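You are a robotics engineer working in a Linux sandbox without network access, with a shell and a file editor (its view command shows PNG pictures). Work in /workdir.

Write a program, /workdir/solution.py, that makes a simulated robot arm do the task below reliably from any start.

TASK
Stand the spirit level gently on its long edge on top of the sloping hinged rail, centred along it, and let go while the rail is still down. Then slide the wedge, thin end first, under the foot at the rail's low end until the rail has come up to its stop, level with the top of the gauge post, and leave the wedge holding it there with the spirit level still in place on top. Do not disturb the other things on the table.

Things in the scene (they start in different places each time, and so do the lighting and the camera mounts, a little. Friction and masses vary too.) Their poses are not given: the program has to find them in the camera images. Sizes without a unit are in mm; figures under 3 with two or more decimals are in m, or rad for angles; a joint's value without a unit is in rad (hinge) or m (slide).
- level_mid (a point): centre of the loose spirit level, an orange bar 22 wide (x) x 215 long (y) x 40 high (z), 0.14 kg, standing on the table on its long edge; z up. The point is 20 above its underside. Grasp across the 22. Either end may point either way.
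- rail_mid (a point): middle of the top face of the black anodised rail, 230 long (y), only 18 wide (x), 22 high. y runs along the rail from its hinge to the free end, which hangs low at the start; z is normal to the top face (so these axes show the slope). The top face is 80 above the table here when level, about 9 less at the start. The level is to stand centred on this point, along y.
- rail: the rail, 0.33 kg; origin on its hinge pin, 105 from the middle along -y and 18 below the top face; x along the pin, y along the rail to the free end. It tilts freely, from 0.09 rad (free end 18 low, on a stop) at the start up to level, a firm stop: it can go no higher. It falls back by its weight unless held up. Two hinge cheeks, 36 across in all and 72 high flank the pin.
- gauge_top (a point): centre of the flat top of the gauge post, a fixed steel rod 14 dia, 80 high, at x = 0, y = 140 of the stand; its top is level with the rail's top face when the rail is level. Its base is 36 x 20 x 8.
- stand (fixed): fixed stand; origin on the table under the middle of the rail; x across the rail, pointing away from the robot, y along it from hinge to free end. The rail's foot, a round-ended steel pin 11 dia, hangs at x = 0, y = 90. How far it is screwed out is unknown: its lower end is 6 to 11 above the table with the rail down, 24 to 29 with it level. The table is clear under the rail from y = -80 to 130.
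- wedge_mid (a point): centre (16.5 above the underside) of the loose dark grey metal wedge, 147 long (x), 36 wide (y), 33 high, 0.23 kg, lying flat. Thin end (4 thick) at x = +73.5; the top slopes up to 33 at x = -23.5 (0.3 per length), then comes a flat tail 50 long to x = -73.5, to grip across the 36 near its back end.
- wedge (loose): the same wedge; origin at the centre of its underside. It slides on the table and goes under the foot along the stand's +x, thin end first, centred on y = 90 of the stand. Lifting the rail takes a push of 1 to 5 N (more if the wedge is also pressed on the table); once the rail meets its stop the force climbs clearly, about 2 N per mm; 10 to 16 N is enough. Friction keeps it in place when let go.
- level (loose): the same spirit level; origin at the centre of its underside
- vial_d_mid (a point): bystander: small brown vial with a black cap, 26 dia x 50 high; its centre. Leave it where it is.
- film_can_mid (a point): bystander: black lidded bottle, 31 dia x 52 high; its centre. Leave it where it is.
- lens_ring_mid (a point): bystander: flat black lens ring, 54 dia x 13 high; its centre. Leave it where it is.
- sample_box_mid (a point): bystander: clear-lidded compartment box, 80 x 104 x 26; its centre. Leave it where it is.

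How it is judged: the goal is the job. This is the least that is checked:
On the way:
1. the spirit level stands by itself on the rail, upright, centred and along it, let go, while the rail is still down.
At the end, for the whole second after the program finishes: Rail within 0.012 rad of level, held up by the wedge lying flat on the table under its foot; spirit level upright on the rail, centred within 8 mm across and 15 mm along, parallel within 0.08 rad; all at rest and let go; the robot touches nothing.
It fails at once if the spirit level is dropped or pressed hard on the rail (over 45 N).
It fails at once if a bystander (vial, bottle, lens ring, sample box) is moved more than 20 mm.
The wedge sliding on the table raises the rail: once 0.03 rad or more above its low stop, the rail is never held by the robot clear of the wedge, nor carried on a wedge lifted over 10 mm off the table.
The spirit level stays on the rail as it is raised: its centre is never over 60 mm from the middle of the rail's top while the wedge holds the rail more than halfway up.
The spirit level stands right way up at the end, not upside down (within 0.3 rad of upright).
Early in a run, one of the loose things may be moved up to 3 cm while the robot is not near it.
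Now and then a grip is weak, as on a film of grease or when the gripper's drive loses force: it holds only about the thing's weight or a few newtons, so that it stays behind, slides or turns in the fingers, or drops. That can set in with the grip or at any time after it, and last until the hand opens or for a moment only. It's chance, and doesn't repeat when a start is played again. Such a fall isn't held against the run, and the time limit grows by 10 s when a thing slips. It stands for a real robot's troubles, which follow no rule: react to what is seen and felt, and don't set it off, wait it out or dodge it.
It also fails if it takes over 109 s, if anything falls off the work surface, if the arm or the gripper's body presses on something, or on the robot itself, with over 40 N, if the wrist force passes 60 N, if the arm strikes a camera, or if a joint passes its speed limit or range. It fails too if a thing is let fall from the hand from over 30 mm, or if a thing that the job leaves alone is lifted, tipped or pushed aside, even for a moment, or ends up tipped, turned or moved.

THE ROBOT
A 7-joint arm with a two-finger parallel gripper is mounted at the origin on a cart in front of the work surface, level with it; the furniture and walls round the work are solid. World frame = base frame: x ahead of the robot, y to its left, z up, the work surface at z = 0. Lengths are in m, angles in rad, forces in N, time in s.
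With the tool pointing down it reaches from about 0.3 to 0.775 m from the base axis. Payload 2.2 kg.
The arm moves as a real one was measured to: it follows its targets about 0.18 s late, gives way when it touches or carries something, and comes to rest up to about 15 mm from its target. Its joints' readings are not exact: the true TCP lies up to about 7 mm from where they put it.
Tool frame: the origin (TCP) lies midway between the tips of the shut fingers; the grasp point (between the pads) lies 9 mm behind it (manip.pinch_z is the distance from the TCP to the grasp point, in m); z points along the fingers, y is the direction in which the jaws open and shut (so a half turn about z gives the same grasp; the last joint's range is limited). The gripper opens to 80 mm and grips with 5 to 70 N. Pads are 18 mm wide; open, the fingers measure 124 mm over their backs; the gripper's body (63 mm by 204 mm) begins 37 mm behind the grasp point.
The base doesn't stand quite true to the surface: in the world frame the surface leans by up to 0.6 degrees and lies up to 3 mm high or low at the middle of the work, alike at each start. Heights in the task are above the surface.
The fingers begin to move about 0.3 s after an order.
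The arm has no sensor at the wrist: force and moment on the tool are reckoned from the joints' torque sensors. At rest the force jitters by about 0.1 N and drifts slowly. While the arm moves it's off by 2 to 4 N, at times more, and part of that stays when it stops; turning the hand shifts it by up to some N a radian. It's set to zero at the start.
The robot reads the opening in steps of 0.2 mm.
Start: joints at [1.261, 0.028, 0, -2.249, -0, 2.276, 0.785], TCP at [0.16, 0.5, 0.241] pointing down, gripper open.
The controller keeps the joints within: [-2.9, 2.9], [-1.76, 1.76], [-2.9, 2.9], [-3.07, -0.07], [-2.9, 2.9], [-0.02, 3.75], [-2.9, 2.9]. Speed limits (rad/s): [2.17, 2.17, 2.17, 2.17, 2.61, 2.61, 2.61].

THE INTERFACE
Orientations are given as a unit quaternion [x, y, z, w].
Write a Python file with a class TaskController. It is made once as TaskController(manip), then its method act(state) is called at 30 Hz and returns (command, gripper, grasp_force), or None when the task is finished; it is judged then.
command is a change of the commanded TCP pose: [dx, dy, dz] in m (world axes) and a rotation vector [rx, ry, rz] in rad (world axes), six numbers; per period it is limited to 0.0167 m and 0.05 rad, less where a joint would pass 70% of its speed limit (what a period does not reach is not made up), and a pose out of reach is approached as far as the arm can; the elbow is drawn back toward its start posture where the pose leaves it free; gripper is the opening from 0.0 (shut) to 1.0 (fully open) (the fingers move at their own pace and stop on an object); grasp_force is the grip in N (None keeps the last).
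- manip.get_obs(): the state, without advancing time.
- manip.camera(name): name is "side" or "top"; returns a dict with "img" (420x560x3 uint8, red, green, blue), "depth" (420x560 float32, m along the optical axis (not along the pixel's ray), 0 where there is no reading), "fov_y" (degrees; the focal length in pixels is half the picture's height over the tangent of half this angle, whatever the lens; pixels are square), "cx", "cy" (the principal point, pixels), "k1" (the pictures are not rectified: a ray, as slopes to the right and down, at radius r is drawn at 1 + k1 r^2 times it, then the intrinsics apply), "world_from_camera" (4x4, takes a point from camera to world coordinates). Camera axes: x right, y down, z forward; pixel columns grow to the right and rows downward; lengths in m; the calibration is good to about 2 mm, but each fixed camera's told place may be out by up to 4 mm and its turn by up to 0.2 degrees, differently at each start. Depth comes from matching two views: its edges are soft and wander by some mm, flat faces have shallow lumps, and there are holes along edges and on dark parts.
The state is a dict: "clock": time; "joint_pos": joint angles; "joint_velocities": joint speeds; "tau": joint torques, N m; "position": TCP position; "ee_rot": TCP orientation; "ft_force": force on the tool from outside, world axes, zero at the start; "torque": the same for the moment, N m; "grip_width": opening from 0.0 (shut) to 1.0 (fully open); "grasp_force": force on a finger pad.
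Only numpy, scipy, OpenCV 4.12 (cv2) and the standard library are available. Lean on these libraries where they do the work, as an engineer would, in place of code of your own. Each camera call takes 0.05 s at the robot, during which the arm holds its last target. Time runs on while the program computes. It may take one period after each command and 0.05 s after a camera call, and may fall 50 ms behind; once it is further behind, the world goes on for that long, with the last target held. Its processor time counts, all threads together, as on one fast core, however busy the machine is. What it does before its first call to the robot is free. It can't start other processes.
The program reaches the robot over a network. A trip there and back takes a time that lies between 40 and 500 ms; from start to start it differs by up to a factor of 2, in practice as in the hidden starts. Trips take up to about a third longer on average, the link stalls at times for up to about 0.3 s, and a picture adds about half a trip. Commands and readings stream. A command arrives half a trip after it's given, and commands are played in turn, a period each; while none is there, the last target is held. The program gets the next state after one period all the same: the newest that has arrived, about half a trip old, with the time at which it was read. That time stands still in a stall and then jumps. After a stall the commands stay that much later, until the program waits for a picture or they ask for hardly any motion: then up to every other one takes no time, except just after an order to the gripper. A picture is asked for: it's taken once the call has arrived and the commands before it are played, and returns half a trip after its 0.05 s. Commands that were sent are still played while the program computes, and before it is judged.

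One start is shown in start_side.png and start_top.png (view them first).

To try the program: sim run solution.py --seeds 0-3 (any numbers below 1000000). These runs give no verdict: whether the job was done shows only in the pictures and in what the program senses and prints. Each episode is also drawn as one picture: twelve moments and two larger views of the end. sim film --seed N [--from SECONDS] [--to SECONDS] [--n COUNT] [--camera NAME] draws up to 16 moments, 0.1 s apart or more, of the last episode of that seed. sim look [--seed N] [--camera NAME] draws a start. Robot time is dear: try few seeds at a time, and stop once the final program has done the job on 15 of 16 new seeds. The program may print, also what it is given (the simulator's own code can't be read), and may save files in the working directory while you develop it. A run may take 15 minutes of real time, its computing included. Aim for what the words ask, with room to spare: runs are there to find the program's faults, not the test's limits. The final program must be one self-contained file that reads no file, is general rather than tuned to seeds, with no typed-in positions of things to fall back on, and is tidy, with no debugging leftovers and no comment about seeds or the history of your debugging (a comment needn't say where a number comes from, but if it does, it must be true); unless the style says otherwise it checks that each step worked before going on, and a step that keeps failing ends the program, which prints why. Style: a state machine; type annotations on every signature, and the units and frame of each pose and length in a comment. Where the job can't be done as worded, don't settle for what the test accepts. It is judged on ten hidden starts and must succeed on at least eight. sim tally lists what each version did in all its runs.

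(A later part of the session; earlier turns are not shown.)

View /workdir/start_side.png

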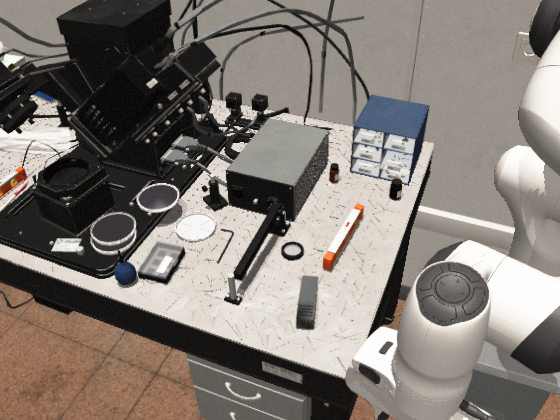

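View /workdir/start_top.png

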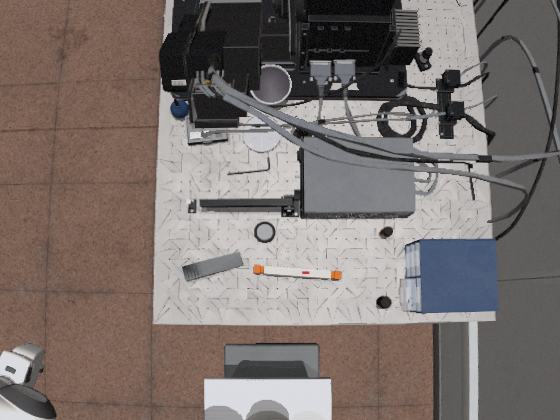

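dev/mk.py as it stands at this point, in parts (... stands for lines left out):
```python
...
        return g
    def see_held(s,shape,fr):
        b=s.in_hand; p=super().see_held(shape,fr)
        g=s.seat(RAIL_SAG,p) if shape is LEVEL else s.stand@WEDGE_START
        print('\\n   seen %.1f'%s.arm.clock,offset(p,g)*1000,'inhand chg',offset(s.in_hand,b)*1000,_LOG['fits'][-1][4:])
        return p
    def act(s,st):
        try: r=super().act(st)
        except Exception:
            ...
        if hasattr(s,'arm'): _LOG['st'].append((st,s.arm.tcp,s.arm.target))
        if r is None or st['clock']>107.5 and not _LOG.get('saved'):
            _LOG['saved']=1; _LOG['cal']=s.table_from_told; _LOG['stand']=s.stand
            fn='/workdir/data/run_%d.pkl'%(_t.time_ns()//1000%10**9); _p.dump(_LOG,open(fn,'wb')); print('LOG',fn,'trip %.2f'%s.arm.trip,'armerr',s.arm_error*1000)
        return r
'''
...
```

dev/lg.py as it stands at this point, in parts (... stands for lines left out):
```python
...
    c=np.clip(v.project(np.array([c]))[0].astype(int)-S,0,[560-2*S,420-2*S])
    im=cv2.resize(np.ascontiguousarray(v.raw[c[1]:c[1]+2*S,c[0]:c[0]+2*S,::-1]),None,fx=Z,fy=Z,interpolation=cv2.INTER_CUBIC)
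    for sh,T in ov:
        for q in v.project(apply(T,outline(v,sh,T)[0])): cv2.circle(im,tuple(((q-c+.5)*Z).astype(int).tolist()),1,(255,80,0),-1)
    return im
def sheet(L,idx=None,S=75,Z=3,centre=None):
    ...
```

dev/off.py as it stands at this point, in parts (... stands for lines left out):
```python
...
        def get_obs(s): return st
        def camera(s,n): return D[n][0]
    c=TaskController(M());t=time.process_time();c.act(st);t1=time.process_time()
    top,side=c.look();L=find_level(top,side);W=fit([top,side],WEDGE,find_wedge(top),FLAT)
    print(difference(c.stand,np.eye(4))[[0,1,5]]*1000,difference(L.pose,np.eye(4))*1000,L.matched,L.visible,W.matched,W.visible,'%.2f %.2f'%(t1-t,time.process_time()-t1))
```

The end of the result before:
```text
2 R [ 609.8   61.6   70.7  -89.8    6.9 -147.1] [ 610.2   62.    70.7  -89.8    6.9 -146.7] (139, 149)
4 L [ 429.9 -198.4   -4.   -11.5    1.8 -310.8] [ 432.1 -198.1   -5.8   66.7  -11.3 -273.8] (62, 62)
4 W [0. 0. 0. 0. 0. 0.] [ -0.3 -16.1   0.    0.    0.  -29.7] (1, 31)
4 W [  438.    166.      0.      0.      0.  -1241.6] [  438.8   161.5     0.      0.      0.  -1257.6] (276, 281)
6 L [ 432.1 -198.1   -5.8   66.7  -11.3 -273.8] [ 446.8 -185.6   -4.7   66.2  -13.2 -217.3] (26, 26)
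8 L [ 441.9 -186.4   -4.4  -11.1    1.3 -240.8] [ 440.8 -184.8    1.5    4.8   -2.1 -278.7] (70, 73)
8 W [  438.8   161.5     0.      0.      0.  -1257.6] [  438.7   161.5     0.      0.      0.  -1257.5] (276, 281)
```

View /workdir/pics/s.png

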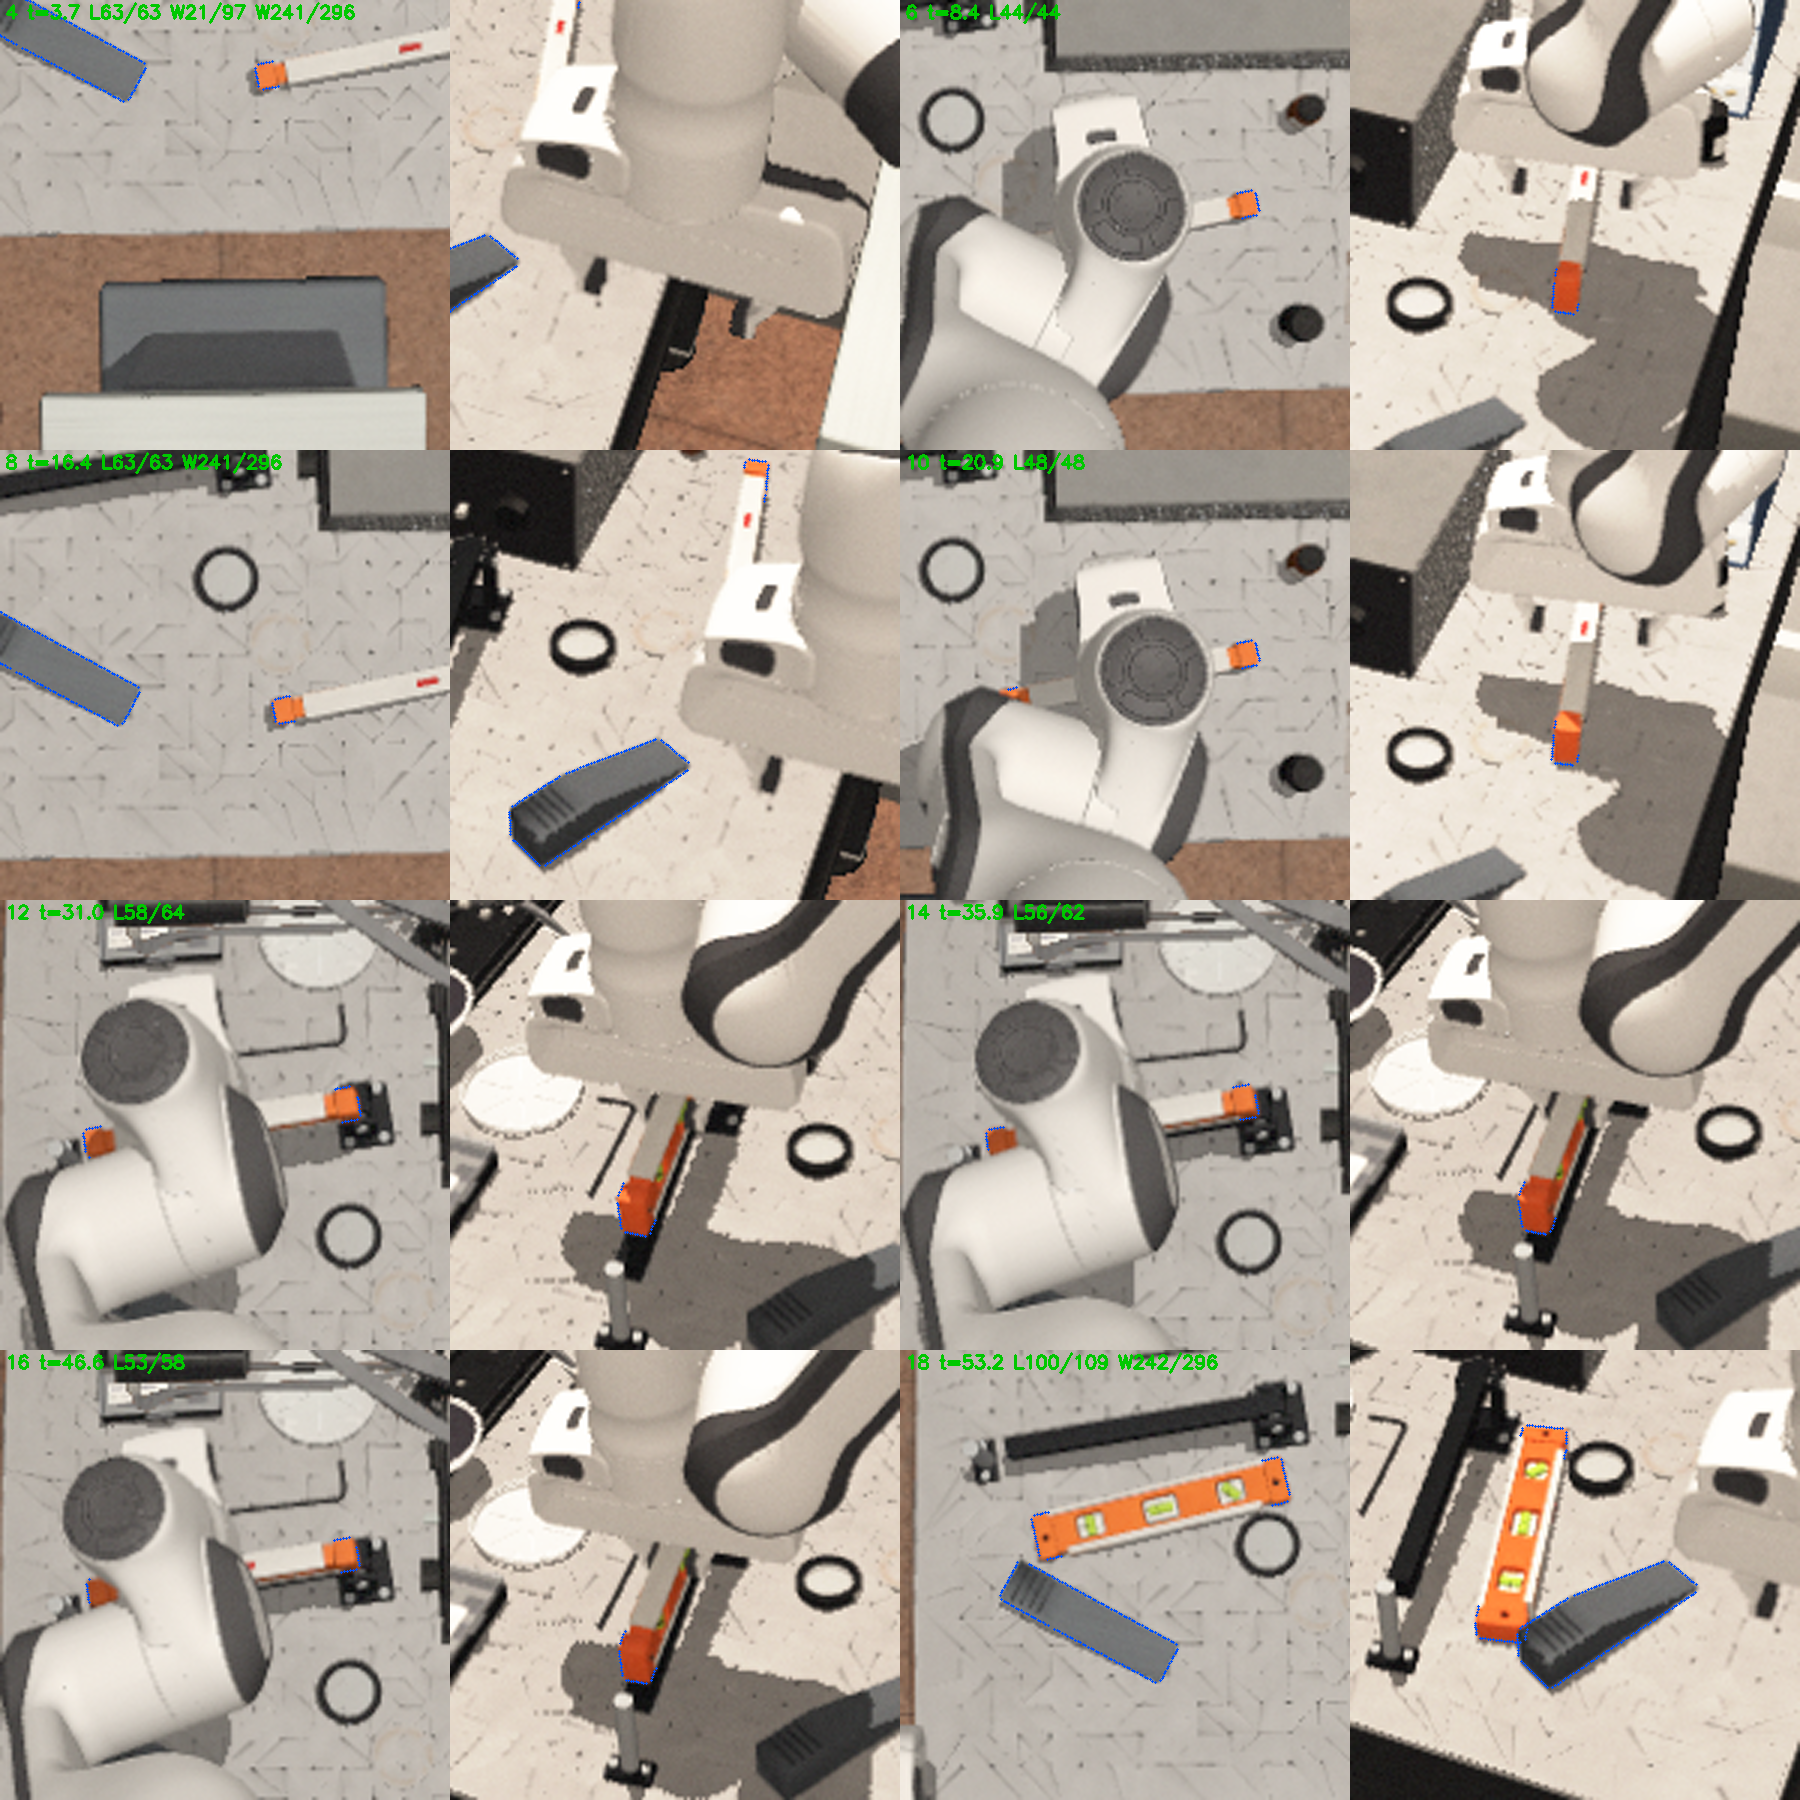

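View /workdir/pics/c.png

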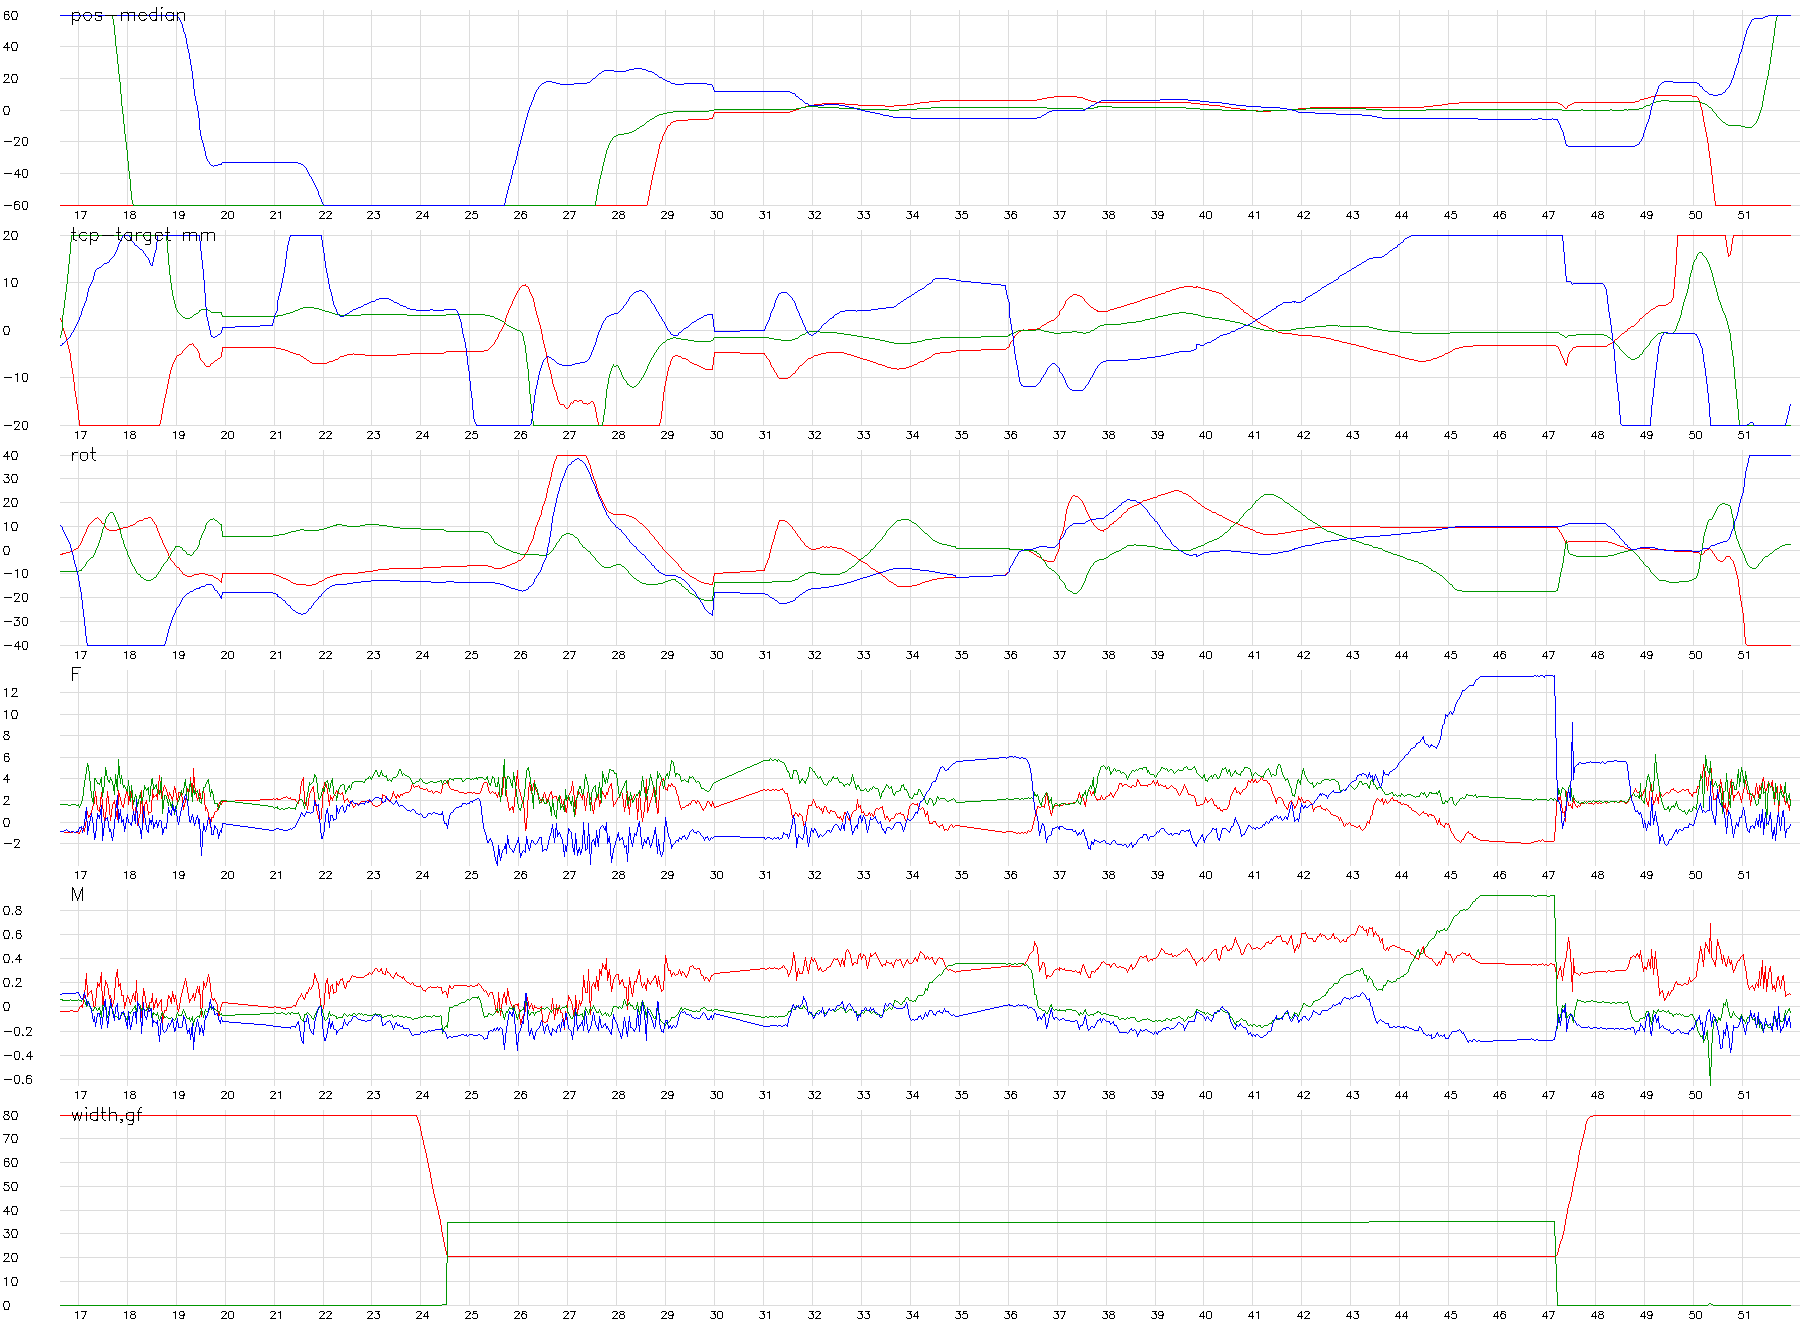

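```bash
cd /workdir; python3 - <<'E'
s=open('solution.py').read()
def rep(a,b,n=1):
    global s
    assert s.count(a)>=1,a
    s=s.replace(a,b)
def between(a,b,new):
    global s
    i=s.index(a); j=s.index(b,i) if b else len(s)
    s=s[:i]+new+s[j:]

rep('''UNROLLED = (0.01, 0.01, 0.01, 0.1, 0.003, 0.1)
FREE = (0.01, 0.01, 0.01, 0.1, 0.1, 0.1)
''','''SLID = (0.01, 0.01, 0, 0, 0, 0.01)
UNROLLED = (0.01, 0.01, 0.01, 0.1, 0, 0.1)
HELD = (0.01, 0.01, 0.01, 0, 0, 0.03)
''')
rep('''"""Visible outline points (m, own frame) of a shape at `where`, and their outward normals."""''',
    '''"""Outline points (m, own frame) of a shape at `where`, and their outward picture normals."""''')
rep("    keep = shape.shows(points) & ~view.hidden(apply(where, points))\n","    keep = shape.shows(points)\n")
rep('''            if len(points):
                pixels''','''            shown = ~view.hidden(apply(placed(x), points))
            points, normals = points[shown], normals[shown]
            if len(points):
                pixels''')
rep('''def plan_view(''','''def search(views: Sequence[View], shape: Shape, guess: Array, spread: Sequence[float]) -> Array:
    """The guess, shifted by up to `spread` (m, own axes) to where its outline is sharpest."""
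    shifts = box(*(np.arange(-(reach // 0.003), reach // 0.003 + 1) * 0.003 for reach in spread))
    score = np.zeros(len(shifts))
    for view in views:
        points, normals = outline(view, shape, guess)
        moved = apply(guess, (shifts[:, None] + points).reshape(-1, 3))
        pixels = view.project(moved).reshape(len(shifts), -1, 2)
        inside, outside = (view.sample(shape.channel, pixels + side * normals) for side in (-1, 1))
        shown = ~view.hidden(moved).reshape(inside.shape)
        score += (np.clip(inside - outside, 0, 70) * shown).sum(1)
    return guess @ pose(shifts[score.argmax()])


def plan_view(''')
between('def find_level(','# ------------------------------------------------------------------------------',
'''def find_level(top: View, side: View, stand: Array) -> Fit:
    """The level: standing on the table or the rail, lying on its side, or leaning on something."""
    views = (top, side)
    grid = np.maximum(plan_view(top.cloud(top.is_orange), 1), 0)
    flat = match(grid, level_pattern, 0.128, np.arange(-np.pi / 2, np.pi / 2, 0.07))
    seen = apply(inv(flat), top.cloud())
    seen = seen[(np.abs(seen[:, 0]) < 0.012) & (np.abs(seen[:, 1]) < 0.1)]
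    halves = [seen[sign * seen[:, 1] > 0.04, 2] for sign in (-1, 1)]
    if min(map(len, halves)) < 20:
        return Fit(flat, 0, 0)
    back, front = (np.percentile(half, 75) for half in halves)  # m, heights at y = -+0.07
    height = (back + front) / 2
    if height > 0.08 and norm(flat[:2, 3] - stand[:2, 3]) < 0.06:
        guesses = [search(views, LEVEL, stand @ rail_top(sag), (0.009, 0.045, 0))
                   for sag in (RAIL_SAG, RAIL_SAG / 2, 0)]
        return max((fit(views, LEVEL, guess, UNROLLED) for guess in guesses),
                   key=lambda found: found.matched)

    upper_face = flat @ pose((0, 0, height), (np.arctan2(front - back, 0.14), 0, 0))
    middle = top.project(apply(upper_face, box((-0.004, 0.004), np.linspace(-0.08, 0.08, 30), (0,))))
    if np.percentile(top.sample("orange", middle[None]), 60) < 60:  # the white edge is uppermost
        resting, thickness = np.eye(4), LEVEL_HEIGHT
    else:
        resting, thickness = ON_ITS_SIDE, LEVEL_WIDTH
    on_table = fit(views, LEVEL, flat @ resting, FLAT)
    leaning = fit(views, LEVEL, upper_face @ pose((0, 0, -thickness)) @ resting, UNROLLED)
    return leaning if leaning.matched > 1.25 * on_table.matched else on_table


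def clearance(tcp: Array, obstacles: Array) -> float:
    """Gap (m) between points and the open hand as it comes in along its fingers to `tcp`."""
    x, y, z = np.abs(apply(inv(tcp), obstacles) * (1, 1, 0)).T + (
        apply(inv(tcp), obstacles) * (0, 0, 1)).T
    body = np.c_[x - 0.0315, y - 0.102, z + 0.046]
    fingers = np.c_[x - 0.010, np.abs(y - 0.051) - 0.011, z]
    gap = np.minimum(*(norm(np.maximum(part, 0), axis=1) + np.minimum(part.max(1), 0)
                       for part in (body, fingers)))
    return float(np.partition(gap, 12)[12])  # a few points may be strays


''')
rep('''    x, y, z = np.abs(apply(inv(tcp), obstacles) * (1, 1, 0)).T + (
        apply(inv(tcp), obstacles) * (0, 0, 1)).T
    body = np.c_[x - 0.0315, y - 0.102, z + 0.046]
    fingers = np.c_[x - 0.010, np.abs(y - 0.051) - 0.011, z]
''','''    x, y, z = apply(inv(tcp), obstacles).T  # m, tool frame
    body = np.c_[np.abs(x) - 0.0315, np.abs(y) - 0.102, z + 0.046]
    fingers = np.c_[np.abs(x) - 0.010, np.abs(np.abs(y) - 0.051) - 0.011, z]
''')
rep('''LEVEL_HEIGHT = 0.040                   # m
''','''LEVEL_HEIGHT = 0.040                   # m
LEVEL_WIDTH = 0.022                    # m
# Pose (m) of the level lying on its side, in a frame on the table under its centre.
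ON_ITS_SIDE = pose((-LEVEL_HEIGHT / 2, 0, LEVEL_WIDTH / 2), (0, np.pi / 2, 0))
''')

between('PERIOD = 1 / 30',None,'''PERIOD = 1 / 30        # s
JAW_SPAN = 0.080       # m, fully open
SERVO_LAG = 0.30       # s for the arm to come to rest once its target has
STIFFNESS = 900.0      # N/m with which the arm gives way, roughly
BUMP_FORCE = 11.0      # N of sudden change that counts as a collision
TURN_SLACK = 0.014     # rad of error in the hand's turn that is left alone
STILL = np.zeros(6)
UP = np.array([0.0, 0.0, 1.0])


class Arm:
    """Moves the TCP and the fingers.  Joint friction leaves the TCP short of its target, like
    backlash, so the target is trimmed until the TCP's reading is at the goal."""

    def __init__(self, state: dict[str, Any], world_from_table: Array, trip: float) -> None:
        self.world_from_table = world_from_table
        self.trip = trip                              # s, over the network and back
        self.forces: deque[Array] = deque(maxlen=20)  # N, table axes, newest last
        self.update(state)
        self.target = self.tcp                        # the commanded TCP pose
        self.opening = 1.0                            # 0 shut to 1 open
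        self.grip_force = 20.0                        # N
        self.held_width: Optional[float] = None       # m, of the thing in the fingers

    def update(self, state: dict[str, Any]) -> None:
        self.state = state
        reading = pose(state["position"], Rotation.from_quat(state["ee_rot"]).as_rotvec())
        self.tcp = inv(self.world_from_table) @ reading  # the TCP's pose as read
        self.forces.append(state["ft_force"] @ self.world_from_table[:3, :3])

    def recalibrate(self, error: Array) -> None:
        """Take in that the TCP is seen `error` (m) away from where it is read."""
        self.world_from_table = self.world_from_table @ pose(-error)
        self.tcp, self.target = pose(error) @ self.tcp, pose(error) @ self.target

    @property
    def clock(self) -> float:
        return self.state["clock"]

    @property
    def force(self) -> Array:
        """Smoothed force on the tool (N, table axes)."""
        return np.mean(list(self.forces)[-5:], 0)

    @property
    def width(self) -> float:
        """Gap between the pads (m)."""
        return self.state["grip_width"] * JAW_SPAN

    def send(self, step: Array) -> Motion:
        """Shift (m) and turn (rad) the target for one period; notice if the load is gone."""
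        self.target = displaced(self.target, step)
        yield (step.reshape(2, 3) @ self.world_from_table[:3, :3].T).ravel()
        if self.held_width is not None and self.width < self.held_width - 0.008:
            self.held_width = None
            raise Setback("it slipped out of the fingers")

    def hold(self, seconds: float) -> Motion:
        until = self.clock + seconds
        while self.clock < until:
            yield from self.send(STILL)

    def pause(self, seconds: float = SERVO_LAG) -> Motion:
        """Hold until the readings are from `seconds` after the last command was played."""
        yield from self.hold(self.trip + seconds)

    def move(self, goal: Array, speed: float = 0.22, guarded: bool = True) -> Motion:
        """Take the target smoothly to `goal` at a mean `speed` (m/s); back off from a collision."""
        whole = difference(goal, self.target)
        length, angle = norm(whole[:3]), norm(whole[3:])
        if length < 1e-4 and angle < 1e-3:
            return
        seconds = max(length / speed, angle / 0.8, 0.3 + 2 * length)
        share = np.linspace(0, 1, int(seconds / PERIOD) + 2)
        start_force = self.force
        for part in np.diff(share ** 2 * (3 - 2 * share)):
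            yield from self.send(whole * part)
            earlier = np.mean(list(self.forces)[:5], 0)
            if guarded and min(norm(self.force - f) for f in (earlier, start_force)) > BUMP_FORCE:
                back = -0.005 * whole[:3] / max(length, 1e-6)
                yield from self.move(pose(back) @ self.tcp, 0.3, guarded=False)
                raise Setback("the hand bumped into something")

    def shift(self, goal: Array, speed: float = 0.06) -> Motion:
        """Move the target by what the TCP lacks to `goal`, which keeps the trim."""
        yield from self.move(displaced(self.target, difference(goal, self.tcp)), speed)

    @staticmethod
    def trim(error: Array, slack: float, gain: float) -> Array:
        """One period's correction of an error (m, rad) at `gain` (1/s), in the axes where it is
        over `slack` (m) or TURN_SLACK."""
        return gain * PERIOD * error * (np.abs(error) > np.repeat([slack, TURN_SLACK], 3))

    def settle(self, goal: Array, tolerance: float) -> Motion:
        """Trim until the TCP is within `tolerance` (m) of `goal` along each axis."""
        yield from self.pause()
        limit = np.repeat([tolerance, TURN_SLACK + 2 * tolerance], 3)
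        start_force, until = self.force, self.clock + 2.5
        while self.clock < until:
            error = difference(goal, self.tcp)
            if (np.abs(error) < limit).all():
                return
            if norm(self.force - start_force) > BUMP_FORCE:
                raise Setback("the hand is pressing on something")
            yield from self.send(self.trim(error, 0.7 * tolerance, 1.3))
        if norm(difference(goal, self.tcp)[:3]) > tolerance + 0.005:
            raise Setback("the arm does not reach its goal")

    def touch_down(self, lowest: float, press: float, speed: float = 0.007) -> Motion:
        """Lower at `speed` (m/s) until the force has risen by `press` (N), the TCP no lower than
        `lowest` (m), then ease off.  Returns the upward force (N) that was read in the air."""
        free = [force[2] for force in self.forces]
        start = self.target[2, 3]
        while self.force[2] - np.median(free) < press:
            if self.tcp[2, 3] < lowest or self.target[2, 3] < min(lowest, start) - 0.025:
                raise Setback("nothing was felt underneath")
            if len(free) < 40:
                free.append(self.forces[-1][2])
            yield from self.send(np.r_[-UP * speed * PERIOD, 0, 0, 0])
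        overshoot = speed * (self.trip + SERVO_LAG) + (press - 3.0) / STIFFNESS
        yield from self.move(raised(self.target, overshoot), guarded=False)
        return float(np.median(free))

    def grip(self, width: float, force: float) -> Motion:
        """Close with `force` (N) on a thing `width` (m) wide and check that it is held."""
        self.opening, self.grip_force = 0.0, force
        yield from self.pause(0.45)
        for _ in range(15):
            before = self.width
            yield from self.hold(0.12)
            if before < JAW_SPAN - 0.004 and before - self.width < 0.0005:
                break
        if abs(self.width - width) > 0.005:
            raise Setback(f"the fingers closed to {self.width * 1000:.0f} mm")
        self.held_width = width

    def release(self) -> Motion:
        """Take the spring out of the arm, so that it does not jump, and open the fingers."""
        self.held_width = None
        slack = difference(self.target, self.tcp)
        kept = np.clip(slack[:3], -0.003, 0.003)
        yield from self.move(displaced(self.tcp, np.r_[kept, slack[3:]]), guarded=False)
        self.opening, until = 1.0, self.clock + 3.0
        while self.width < JAW_SPAN - 0.012:
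            if self.clock > until:
                raise Setback("the fingers do not open")
            yield from self.send(STILL)


# -------------------------------------------------------------------------------------- the job

PARK = pose((0.25, 0.27, 0.19), (0, 0, np.pi / 2)) @ POINT_DOWN  # TCP, out of the cameras' way
CLEAR_HEIGHT = 0.138     # m, TCP: over the level on the rail, yet under the overhang behind it
TRAVEL_HEIGHT = 0.165    # m, TCP of the empty hand
FRONT_OF_RAIL = -0.13    # m, x in the stand frame up to which the hand may travel high
HAND_MARGIN = 0.010      # m of room wanted round the hand at a grasp
LEVEL_GRIP = (LEVEL_WIDTH, 40.0)  # width (m), force (N)
WEDGE_GRIP = (0.036, 60.0)
LEVEL_HOVER = pose((-0.008, 0, 0.030))   # m, rail-top frame: where the level is lined up
WEDGE_HOVER = pose((-0.008, 0, 0.020))   # m, from WEDGE_START: where the wedge is lined up
WEDGE_START = pose((-0.098, FOOT_Y, 0))  # m, stand frame: thin end just short of the foot
WEDGE_LEAN = 0.44        # rad by which the hand leans back, so that its body clears the rail
WEDGE_WEIGHT = 2.3       # N
NEAREST_PINCH = -0.034   # m, x in the stand frame of the grasp point with the hand still clear
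SEATED_FORCE = 12.0      # N of push that shows the rail is on its stop
TRIES = 4                # of each step

# Poses (m, the thing's frame) of the grasp point, best first.  An offset across makes room for the
# hand; the closing jaws then draw the thing over.
LEVEL_GRASPS = [pose((across, along, 0.025), (0, 0, np.pi / 2)) @ POINT_DOWN
                for along in (0, 0.02, -0.02) for across in (0, -0.007, 0.007, -0.014, 0.014, -0.02, 0.02)]
WEDGE_GRASPS = [pose((along, across, 0.021), (0, -WEDGE_LEAN, 0)) @ POINT_DOWN
                for along in (-0.058, -0.035, -0.015) for across in (0, -0.006, 0.006, -0.012, 0.012)]


class State(Enum):
    SURVEY = auto()
    INSPECT = auto()
    PICK_LEVEL = auto()
    CARRY_LEVEL = auto()
    SET_LEVEL = auto()
    PICK_WEDGE = auto()
    CARRY_WEDGE = auto()
    PUSH_WEDGE = auto()
    WITHDRAW = auto()
    RECOVER = auto()
    DONE = auto()


class TaskController:
    """State machine: each state is a generator of commands that returns the next state."""

    def __init__(self, manip: Any) -> None:
        self.manip = manip
        self.pinch = pose((0, 0, manip.pinch_z))      # m, the TCP in the frame of the grasp point
        self.arm: Arm
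        self.table_from_told: dict[str, Array] = {}   # correction of each camera's told pose
        self.stand = np.eye(4)                        # poses as last known
        self.level = np.eye(4)
        self.wedge = np.eye(4)
        self.sag = RAIL_SAG                           # rad, of the rail below level
        self.scene = np.empty((0, 3))                 # m, points on all that stands on the table
        self.in_hand = np.eye(4)                      # m, pose of the held thing in the tool frame
        self.picked_at = np.eye(4)                    # TCP pose at the last grip
        self.unloaded = np.zeros(3)                   # N, force read with the wedge resting, unpushed
        self.seated = False                           # whether the rail's stop has been felt
        self.steps = self.run()

    def act(self, state: dict[str, Any]) -> Optional[tuple[Array, float, float]]:
        if hasattr(self, "arm"):
            self.arm.update(state)
        command = next(self.steps, None)
        return None if command is None else (command, self.arm.opening, self.arm.grip_force)

    def run(self) -> Motion:
        state, failures = State.SURVEY, Counter()
        while state is not State.DONE:
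            try:
                state = yield from getattr(self, state.name.lower())()
            except Hopeless as why:
                print(f"Giving up in {state.name}: {why}")
                return
            except Setback as why:
                print(f"{state.name}: {why}")
                failures[state] += 1
                if failures[state] == TRIES:
                    print(f"Giving up: {state.name} failed {TRIES} times")
                    return
                state = state if state in (State.SURVEY, State.INSPECT) else State.RECOVER
        print(f"Done after {self.arm.clock:.1f} s")

    # ---- helpers

    def look(self) -> tuple[View, View]:
        """Fresh top and side views."""
        shots = {name: self.manip.camera(name) for name in ("top", "side")}
        self.arm.update(self.manip.get_obs())
        top, side = (View(shot, self.table_from_told[name]) for name, shot in shots.items())
        return top, side

    def see_held(self, shape: Shape, spread: Sequence[float]) -> Array:
        """Pose of the held thing, looked for within `spread` (m, own axes) of where it should be;
        updates where it sits in the hand."""
        views = self.look()
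        guess = search(views, shape, self.arm.tcp @ self.in_hand, spread)
        seen = fit(views, shape, guess, HELD, (4, 3, 2))
        if not seen.good:
            raise Setback("it is not where the hand should hold it")
        self.in_hand = inv(self.arm.tcp) @ seen.pose
        return seen.pose

    def hand_for(self, thing: Array) -> Array:
        """TCP pose that puts the held thing at the pose `thing`."""
        return thing @ inv(self.in_hand)

    def drawn_back(self, tcp: Array, limit: float = FRONT_OF_RAIL) -> Array:
        """A TCP pose, drawn back from the rail until its x in the stand frame is at most `limit` (m)."""
        excess = max((inv(self.stand) @ tcp)[0, 3] - limit, 0)
        return pose(-excess * self.stand[:3, 0]) @ tcp

    def seat(self) -> Array:
        """Pose in which the level stands centred on the rail."""
        return self.stand @ rail_top(self.sag)

    def wedge_is_lined_up(self) -> bool:
        """Whether the wedge points at the foot, with its thin end near or under it."""
        ahead, aside, _ = apply(inv(self.wedge) @ self.stand, (0, FOOT_Y, 0))
        turn = offset(self.wedge, self.stand)[5]
        return -0.03 < ahead < WEDGE_HALF_LENGTH + 0.045 and abs(aside) < 0.013 and abs(turn) < 0.25

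    def obstacles_to(self, shape: Shape, thing: Array) -> Array:
        """The scene's points (m) near a thing, without its own."""
        local = apply(inv(thing), self.scene)
        low, high = shape.corners.min(0) - 0.012, shape.corners.max(0) + 0.012
        own = ((local > low) & (local < high)).all(1)
        return self.scene[~own & (norm(local, axis=1) < 0.25)]

    def choose_grasp(self, thing: Array, grasps: Sequence[Array], obstacles: Array) -> Array:
        """TCP pose of the first grasp with room for the hand, or else of the roomiest, turned the
        way round that keeps the last joint well within its range."""
        room, tcp = -np.inf, thing
        for grasp in grasps:
            gap = clearance(thing @ grasp @ self.pinch, obstacles)
            if gap > room + 0.002:
                room, tcp = gap, thing @ grasp @ self.pinch
            if room >= HAND_MARGIN:
                break
        if room < -0.004:
            raise Hopeless("there is no room for the hand")
        easiest = np.arctan2(tcp[1, 3], tcp[0, 3]) + 1.3  # rad, heading of the tool's x axis
        return tcp if tcp[:2, 0] @ (np.cos(easiest), np.sin(easiest)) > 0 else tcp @ HALF_TURN

    def take(self, thing: Array, goal: Array, grip: tuple[float, float]) -> Motion:
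        """Come down to the TCP pose `goal` and grip a thing, which the jaws centre and square."""
        arm = self.arm
        yield from arm.shift(goal, 0.05)
        yield from arm.settle(goal, 0.003)
        yield from arm.grip(*grip)
        held = inv(arm.tcp) @ thing
        across = max((sign * axis for axis in held[:3, :3].T for sign in (1, -1)), key=lambda a: a[1])
        self.in_hand = pose(rotvec=np.cross(across, (0, 1, 0))) @ held
        self.in_hand[1, 3] = 0
        self.picked_at = arm.tcp

    # ---- states

    def survey(self) -> Motion:
        """Find the table and the stand, and bring the two cameras into agreement on the rail."""
        start = self.manip.get_obs()
        shots, times = {}, []
        for name in ("top", "side"):
            shots[name] = self.manip.camera(name)
            times.append(self.manip.get_obs()["clock"])
        tables = {name: find_table(View(shot, np.eye(4))) for name, shot in shots.items()}
        top, side = (View(shots[name], inv(tables[name])) for name in ("top", "side"))

        wedge = fit([top], WEDGE, find_wedge(top), FLAT)
        guess = search([side], WEDGE, wedge.pose, (0.018, 0.018, 0))
        rough = wedge.pose[:3, 3] - fit([side], WEDGE, guess, FLAT).pose[:3, 3]
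        side = View(shots["side"], pose(rough) @ inv(tables["side"]))
        both = fit([top, side], RAIL, find_rail(top), FLAT, (4, 3, 2)).pose
        from_top, from_side = (fit([view], RAIL, both, FLAT, (2,)) for view in (top, side))
        disagreement = rough + from_top.pose[:3, 3] - from_side.pose[:3, 3]  # m
        if not (wedge.good and from_top.good and from_side.good and norm(disagreement) < 0.025):
            raise Setback("the rail and the wedge were not found alike in both pictures")

        self.table_from_told = {"top": pose(-disagreement / 2) @ inv(tables["top"]),
                                "side": pose(disagreement / 2) @ inv(tables["side"])}
        self.stand = pose(-disagreement / 2) @ from_top.pose @ inv(rail_top(RAIL_SAG))
        self.wedge = pose(-disagreement / 2) @ wedge.pose
        table = displaced(tables["top"], difference(tables["side"], tables["top"]) / 2)
        height = apply(table, (*AREA.mean(0), 0))[2]
        table = raised(table, np.clip(height, -0.003, 0.003) - height)  # the surface is within 3 mm
        trip = float(np.clip((times[1] - times[0] - 0.05) / 1.5, 0.05, 0.5))
        self.arm = Arm(start, table, trip)
        yield from self.arm.move(PARK, 0.28)
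        return State.INSPECT

    def inspect(self) -> Motion:
        """With the hand out of the way, see how far the job has got and choose the next step."""
        yield from self.arm.send(STILL)
        views = top, side = self.look()
        level = find_level(top, side, self.stand)
        if not level.good:
            raise Setback("the level is not to be seen")
        self.level = level.pose
        wedge = fit(views, WEDGE, search(views, WEDGE, self.wedge, (0.1, 0.009, 0)), FLAT, (4, 3, 2))
        if not wedge.good:
            wedge = fit(views, WEDGE, find_wedge(top), FLAT)
        if wedge.good:
            self.wedge = wedge.pose
        points = top.cloud()
        self.scene = points[(points[:, 2] > 0.012) & (points[:, 2] < 0.17)]

        if self.level[2, 2] < 0.8:
            raise Hopeless("the level has fallen on its side")
        across, along, up, tilt, _, turn = offset(self.level, self.stand @ rail_top(0))
        if abs(up) > 0.02:
            return State.PICK_LEVEL
        print(f"Level on the rail: {across * 1000:.1f} mm across, {along * 1000:.1f} mm along, "
              f"turned {turn:.3f} rad, tilted {tilt:.3f} rad")
        if self.wedge_is_lined_up():
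            self.sag = float(np.clip(-tilt, 0, RAIL_SAG))
        if abs(across) > 0.006 or abs(along) > 0.012 or abs(turn) > 0.06:
            return State.PICK_LEVEL
        if self.seated and abs(tilt) < 0.015:
            return State.DONE
        if not wedge.good:
            raise Setback("the wedge is not to be seen lying flat")
        return State.PICK_WEDGE

    def pick_level(self) -> Motion:
        arm = self.arm
        obstacles = self.obstacles_to(LEVEL, self.level)
        goal = self.choose_grasp(self.level, LEVEL_GRASPS, obstacles)
        hover = raised(goal, 0.05)
        if (inv(self.stand) @ hover)[0, 3] > FRONT_OF_RAIL or hover[2, 3] > 0.1:
            yield from arm.move(at_height(self.drawn_back(hover), TRAVEL_HEIGHT))
        yield from arm.move(at_height(hover, CLEAR_HEIGHT))
        yield from arm.pause(0.0)
        views = self.look()  # it may have been moved since it was last seen
        seen = fit(views, LEVEL, search(views, LEVEL, self.level, (0.036, 0.036, 0)), SLID, (3, 2))
        if not seen.good:
            raise Setback("the level is no longer where it was")
        if norm(seen.pose[:3, 3] - self.level[:3, 3]) > 0.005:
            print("The level has been moved")
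            self.level = seen.pose
            goal = self.choose_grasp(self.level, LEVEL_GRASPS, obstacles)
            hover = raised(goal, 0.05)
            yield from arm.move(at_height(hover, CLEAR_HEIGHT))
        yield from arm.move(hover, 0.1)
        yield from arm.settle(hover, 0.005)
        yield from self.take(self.level, goal, LEVEL_GRIP)
        if self.level[:3, 1] @ self.stand[:3, 1] < 0:
            self.in_hand = self.in_hand @ HALF_TURN  # either end may point either way
        return State.CARRY_LEVEL

    def carry_level(self) -> Motion:
        arm = self.arm
        hover = self.hand_for(self.seat() @ LEVEL_HOVER)
        yield from arm.move(at_height(arm.target, hover[2, 3] + 0.006), 0.08)
        if norm(hover[:2, 3] - arm.tcp[:2, 3]) > 0.06:
            yield from arm.move(raised(self.drawn_back(hover), 0.006), 0.16)
        yield from arm.move(hover, 0.12)
        yield from arm.pause()
        return State.SET_LEVEL

    def set_level(self) -> Motion:
        """Line the level up over the rail by sight, lower it by feel, and let go once it is right.
        The last move is always away from the robot and down, so that no joint reverses."""
        arm, seat, as_gripped = self.arm, self.seat(), self.in_hand
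        for _ in range(TRIES):
            self.see_held(LEVEL, (0.012, 0.024, 0.024))
            slipped = abs(offset(self.in_hand, as_gripped)[2]) > 0.008
            goal = self.hand_for(seat)
            above = at_height(goal, arm.tcp[2, 3]) if slipped else raised(goal, 0.008)
            yield from arm.shift(above, 0.04)
            yield from arm.settle(above, 0.002)
            # If it has slipped it may hang askew: a firmer touch lays it flat on the rail.
            yield from arm.touch_down(goal[2, 3] - 0.02, 7.0 if slipped else 3.2)
            yield from arm.pause(0.0)
            self.level = self.see_held(LEVEL, (0.006, 0.009, 0.018))
            across, along, up, _, _, turn = offset(self.level, seat)
            if abs(across) < 0.0035 and abs(along) < 0.008 and abs(turn) < 0.035 and abs(up) < 0.005:
                arm.recalibrate(arm.tcp[:3, 1] * self.in_hand[1, 3])  # the jaws hold it centred
                yield from arm.release()
                return State.WITHDRAW
            print(f"The level is {across * 1000:.1f} mm across, {along * 1000:.1f} mm along, "
                  f"{up * 1000:.1f} mm up; trying again")
            yield from arm.move(raised(arm.tcp, 0.015), 0.05)
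            yield from arm.move(self.hand_for(seat @ LEVEL_HOVER), 0.05)
            yield from arm.pause()
        raise Setback("the level does not line up with the rail")

    def pick_wedge(self) -> Motion:
        arm = self.arm
        self.seated = False
        grasps = WEDGE_GRASPS[:1] if self.wedge_is_lined_up() else WEDGE_GRASPS
        goal = self.choose_grasp(self.wedge, grasps, self.obstacles_to(WEDGE, self.wedge))
        hover = goal @ pose((0, 0, -0.045))
        yield from arm.move(goal @ pose((0, 0, -0.14)))
        yield from arm.move(hover, 0.1)
        yield from arm.settle(hover, 0.004)
        self.unloaded = arm.force
        yield from self.take(self.wedge, goal, WEDGE_GRIP)
        return State.PUSH_WEDGE if self.wedge_is_lined_up() else State.CARRY_WEDGE

    def carry_wedge(self) -> Motion:
        """Lift the wedge a little, swing it into line with the foot and set it down."""
        arm = self.arm
        start = self.stand @ WEDGE_START
        hover = self.hand_for(start @ WEDGE_HOVER)
        yield from arm.move(at_height(arm.tcp, hover[2, 3] + 0.006), 0.05)
        yield from arm.move(self.drawn_back(arm.target, (inv(self.stand) @ hover)[0, 3]), 0.08)
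        yield from arm.move(raised(hover, 0.004), 0.1)
        yield from arm.pause()
        self.wedge = arm.tcp @ self.in_hand
        self.wedge = self.see_held(WEDGE, (0.018, 0.009, 0.006))
        goal = self.hand_for(start)
        yield from arm.shift(raised(goal, 0.008), 0.04)
        yield from arm.settle(raised(goal, 0.008), 0.003)
        self.unloaded = np.mean(arm.forces, 0)
        self.unloaded[2] = WEDGE_WEIGHT + (yield from arm.touch_down(goal[2, 3] - 0.015, 5.0))
        yield from arm.pause(0.0)
        self.wedge = self.see_held(WEDGE, (0.009, 0.006, 0.006))
        if not self.wedge_is_lined_up():
            raise Setback("the wedge is not in line with the foot")
        return State.PUSH_WEDGE

    def push_wedge(self) -> Motion:
        """Slide the wedge under the foot, pressed lightly on the table, until the force shows that
        the rail is on its stop."""
        arm, to_stand, ahead = self.arm, inv(self.stand), self.stand[:3, 0]
        _, aside, _, _, _, turn = offset(self.wedge, self.stand @ WEDGE_START)
        line = displaced(arm.tcp, np.r_[-aside * self.stand[:3, 1], 0, 0, -turn])
        while (self.unloaded - arm.force) @ ahead < SEATED_FORCE:
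            wedge_x = (to_stand @ arm.tcp @ self.in_hand)[0, 3]
            self.wedge = self.stand @ pose((wedge_x, FOOT_Y, 0))
            if (wedge_x > WEDGE_HOME[1] + 0.012
                    or (to_stand @ arm.tcp @ inv(self.pinch))[0, 3] > NEAREST_PINCH):
                raise Setback("the rail's stop was not felt")
            if (to_stand @ arm.target)[0, 3] > (to_stand @ arm.tcp)[0, 3] + 0.05:
                raise Setback("the arm has stalled")
            error = difference(line, arm.tcp)
            risen = -error[2]
            error[:3] = self.stand[:3, 1] * (error[:3] @ self.stand[:3, 1])
            step = arm.trim(error, 0.0015, 0.8)
            press = arm.force[2] - self.unloaded[2]
            climb = -0.003 if risen > 0.0015 else np.clip(0.6 * (press - 2.5) / STIFFNESS, -0.002, 0.004)
            speed = 0.022 if wedge_x < WEDGE_HOME[0] - 0.018 else 0.006
            step[:3] += (speed * ahead + climb * UP) * PERIOD
            yield from arm.send(step)
        yield from arm.pause(0.1)
        if (to_stand @ arm.tcp @ self.in_hand)[0, 3] < WEDGE_HOME[0] - 0.012:
            raise Setback("the wedge has stuck short of its place")
        self.seated = True
        yield from arm.release()
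        return State.WITHDRAW

    def withdraw(self) -> Motion:
        """Draw the open hand back along its fingers, then away from the rail, and park it."""
        arm = self.arm
        rise = CLEAR_HEIGHT - arm.tcp[2, 3]
        if rise > 0:
            clear = arm.tcp @ pose((0, 0, rise / arm.tcp[2, 2]))
            yield from arm.move(raised(clear, 0.003), 0.1, guarded=False)
            until = arm.clock + 2.0
            while arm.tcp[2, 3] < CLEAR_HEIGHT - 0.008:
                if arm.clock > until:
                    raise Setback("the hand does not come clear")
                yield from arm.send(np.r_[UP * 0.004 * PERIOD, 0, 0, 0])
        yield from arm.move(at_height(self.drawn_back(arm.target), TRAVEL_HEIGHT), 0.15)
        yield from arm.move(PARK, 0.25)
        return State.INSPECT

    def recover(self) -> Motion:
        """Put down whatever is still held, the level where it came from, and open the hand."""
        arm = self.arm
        yield from arm.pause(0.1)
        if arm.held_width == LEVEL_WIDTH and norm(difference(arm.tcp, self.picked_at)[:2]) > 0.02:
            yield from arm.move(at_height(arm.tcp, CLEAR_HEIGHT - 0.01), 0.08)
            if self.picked_at[2, 3] < 0.06:
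                yield from arm.move(self.drawn_back(arm.target), 0.12)
            yield from arm.move(at_height(self.picked_at, arm.target[2, 3]), 0.16)
        if arm.held_width is not None and arm.tcp[2, 3] > self.picked_at[2, 3] + 0.006:
            yield from arm.move(at_height(arm.target, min(arm.tcp[2, 3], self.picked_at[2, 3] + 0.03)), 0.06)
            yield from arm.pause()
            yield from arm.touch_down(self.picked_at[2, 3] - 0.015, 6.0, 0.012)
        yield from arm.release()
        return State.WITHDRAW
''')
open('solution.py','w').write(s)

m=open('dev/mk.py').read()
m=m.replace("s.seat(RAIL_SAG,p)","s.seat()").replace(",'armerr',s.arm_error*1000",",'w',s.arm.world_from_table[:3,3]*1000,'wedge',offset(s.wedge,s.stand)*1000")
m=m.replace("    def act(s,st):","""    def choose_grasp(s,thing,grasps,obs):
        g=super().choose_grasp(thing,grasps,obs); print('grasp',(inv(thing)@g)[:3,3]*1000,'room %.0f'%(clearance(g,obs)*1000),end=' '); return g
    def act(s,st):""")
open('dev/mk.py','w').write(m)
m=open('dev/lg.py').read()
m=m.replace("for q in v.project(apply(T,outline(v,sh,T)[0])):","P=apply(T,outline(v,sh,T)[0])\n        for q in v.project(P[~v.hidden(P)]):")
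open('dev/lg.py','w').write(m)
m=open('dev/off.py').read()
m=m[:m.index("    top,side=c.look()")]+"""    s=c.inspect();next(s)
    try: next(s)
    except StopIteration as e: r=e.value
    out=[]
    for sh,T,G in((LEVEL,c.level,LEVEL_GRASPS),(WEDGE,c.wedge,WEDGE_GRASPS)):
        o=c.obstacles_to(sh,T);g=c.choose_grasp(T,G,o);out+=[(inv(T)@g)[:2,3]*1000,round(clearance(g,o)*1000),round(clearance(T@G[0]@c.pinch,o)*1000)]
    print(difference(c.stand,np.eye(4))[[0,1,5]]*1000,difference(c.level,np.eye(4))*1000,r.name,*out,'%.2f %.2f'%(t1-t,time.process_time()-t1))
"""
open('dev/off.py','w').write(m)
E
export OMP_NUM_THREADS=1; python3 dev/off.py; python3 dev/lg.py 111967682 "
for i in (4,20,26,28,30,32):
    V=views(L,i);f=find_level(*V,L['stand']);w=fit(V,WEDGE,search(V,WEDGE,L['stand']@WEDGE_START@pose((.05,0,0)),(.1,.009,0)),FLAT,(4,3,2));print(offset(f.pose,L['stand']@rail_top(0))*1000,f.matched,f.visible,offset(w.pose,L['stand'])*1000,w.matched,w.visible)
L=load(77615308);f=find_level(*views(L,18),L['stand']);print(f)"
```

```text
[ 607.3   61.1 -145.8] [ 432.  -198.6    0.     0.     0.  -275.4] PICK_LEVEL [0. 0.] 14 14 [-54.3   0. ] 113 113 0.54 0.26
[ 592.    64.3 -119.5] [ 430.8 -177.     0.     0.     0.   103.6] PICK_LEVEL [-0.  0.] 19 19 [-54.3   0. ] 71 71 0.50 0.28
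[578.6  56.7  29.7] [ 422.6 -134.8    0.     0.     0.    55.9] PICK_LEVEL [0. 0.] 25 25 [-54.3 -12. ] 12 4 0.57 0.28
[599.6  87.8 134.3] [ 428.5 -129.4    0.     0.     0.   172.6] PICK_LEVEL [ 0. -0.] 18 18 [-31.3  -6. ] 14 0 0.54 0.27
[ 620.    69.3 -129.8] [ 431.  -136.9    0.     0.     0.   172.6] PICK_LEVEL [0. 0.] 14 14 [-54.3  -0. ] 85 85 0.56 0.27
[615.4  80.5 -67.4] [ 428.1 -170.6    0.     0.     0.   284.9] PICK_LEVEL [0. 0.] 17 17 [-54.3   0. ] 109 109 0.55 0.29
[582.   62.9  36.2] [ 420.7 -141.9    0.     0.     0.   219.3] PICK_LEVEL [ 0. -0.] 23 23 [-54.3   0. ] 10 10 0.56 0.29
[597.4  80.1 116.3] [ 419.1 -174.     0.     0.     0.  -113.6] PICK_LEVEL [ 0. -0.] 31 31 [-54.3   0. ] 66 66 0.52 0.24
[621.7  63.3  80.3] [ 428.3 -188.     0.     0.     0.   198. ] PICK_LEVEL [0. 0.] 23 23 [-54.3   0. ] 56 56 0.50 0.26
[592.9  75.9 -28.2] [ 428.3 -114.8    0.     0.     0.  -203.7] PICK_LEVEL [ 0. -0.] 18 18 [-54.3   0. ] 48 48 0.50 0.25
[ 622.7   61.3 -102.6] [ 431.6 -152.2    0.     0.     0.   151.1] PICK_LEVEL [0. 0.] 14 14 [-54.3   0. ] 124 124 0.47 0.25
[ 596.9   78.7 -140. ] [ 415.9  -89.1    0.     0.     0.  -217.2] PICK_LEVEL [0. 0.] 29 29 [-54.3   0. ] 46 46 0.49 0.26
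[586.9  90.  -98.9] [ 415.5 -125.3    0.     0.     0.  -137.2] PICK_LEVEL [ 0. -0.] 31 31 [-54.3  -0. ] 68 68 0.49 0.26
[623.8  50.1 139.9] [ 415.6 -103.9    0.     0.     0.  -252.1] PICK_LEVEL [0. 0.] 29 29 [-54.3   0. ] 66 66 0.53 0.27
[-136.3 -282.2  -80.3    0.    -0.4 -133.6] 59 61 [54.6 87.3 -0.   0.  -0.  30.8] 38 258
[ -2.4   1.1  -8.9 -94.8   0.4   7.8] 95 99 [-126.9   79.4   -0.    -0.    -0.  -140.8] 26 298
[-2.2 -0.3  0.4 -3.2  0.3 12. ] 92 100 [-3.8 90.9 -0.   0.  -0.  13.2] 221 240
[-2.1 -0.3  0.4 -3.  -0.  12.4] 90 100 [-3.8 90.8 -0.   0.  -0.  12.8] 217 236
[-2.2 -0.2  0.4 -3.1  0.3 11.4] 90 100 [-3.8 90.8 -0.  -0.  -0.  12.9] 217 237
[-2.1 -0.3  0.3 -2.8  0.3 12.3] 90 100 [-3.7 90.8  0.   0.  -0.  13.3] 216 238
Fit(pose=array([[-0. , -0.2,  1. ,  0.5],
       [ 0. ,  1. ,  0.2,  0.1],
       [-1. ,  0. , -0. ,  0. ],
       [ 0. ,  0. ,  0. ,  1. ]]), matched=100, visible=109)
```

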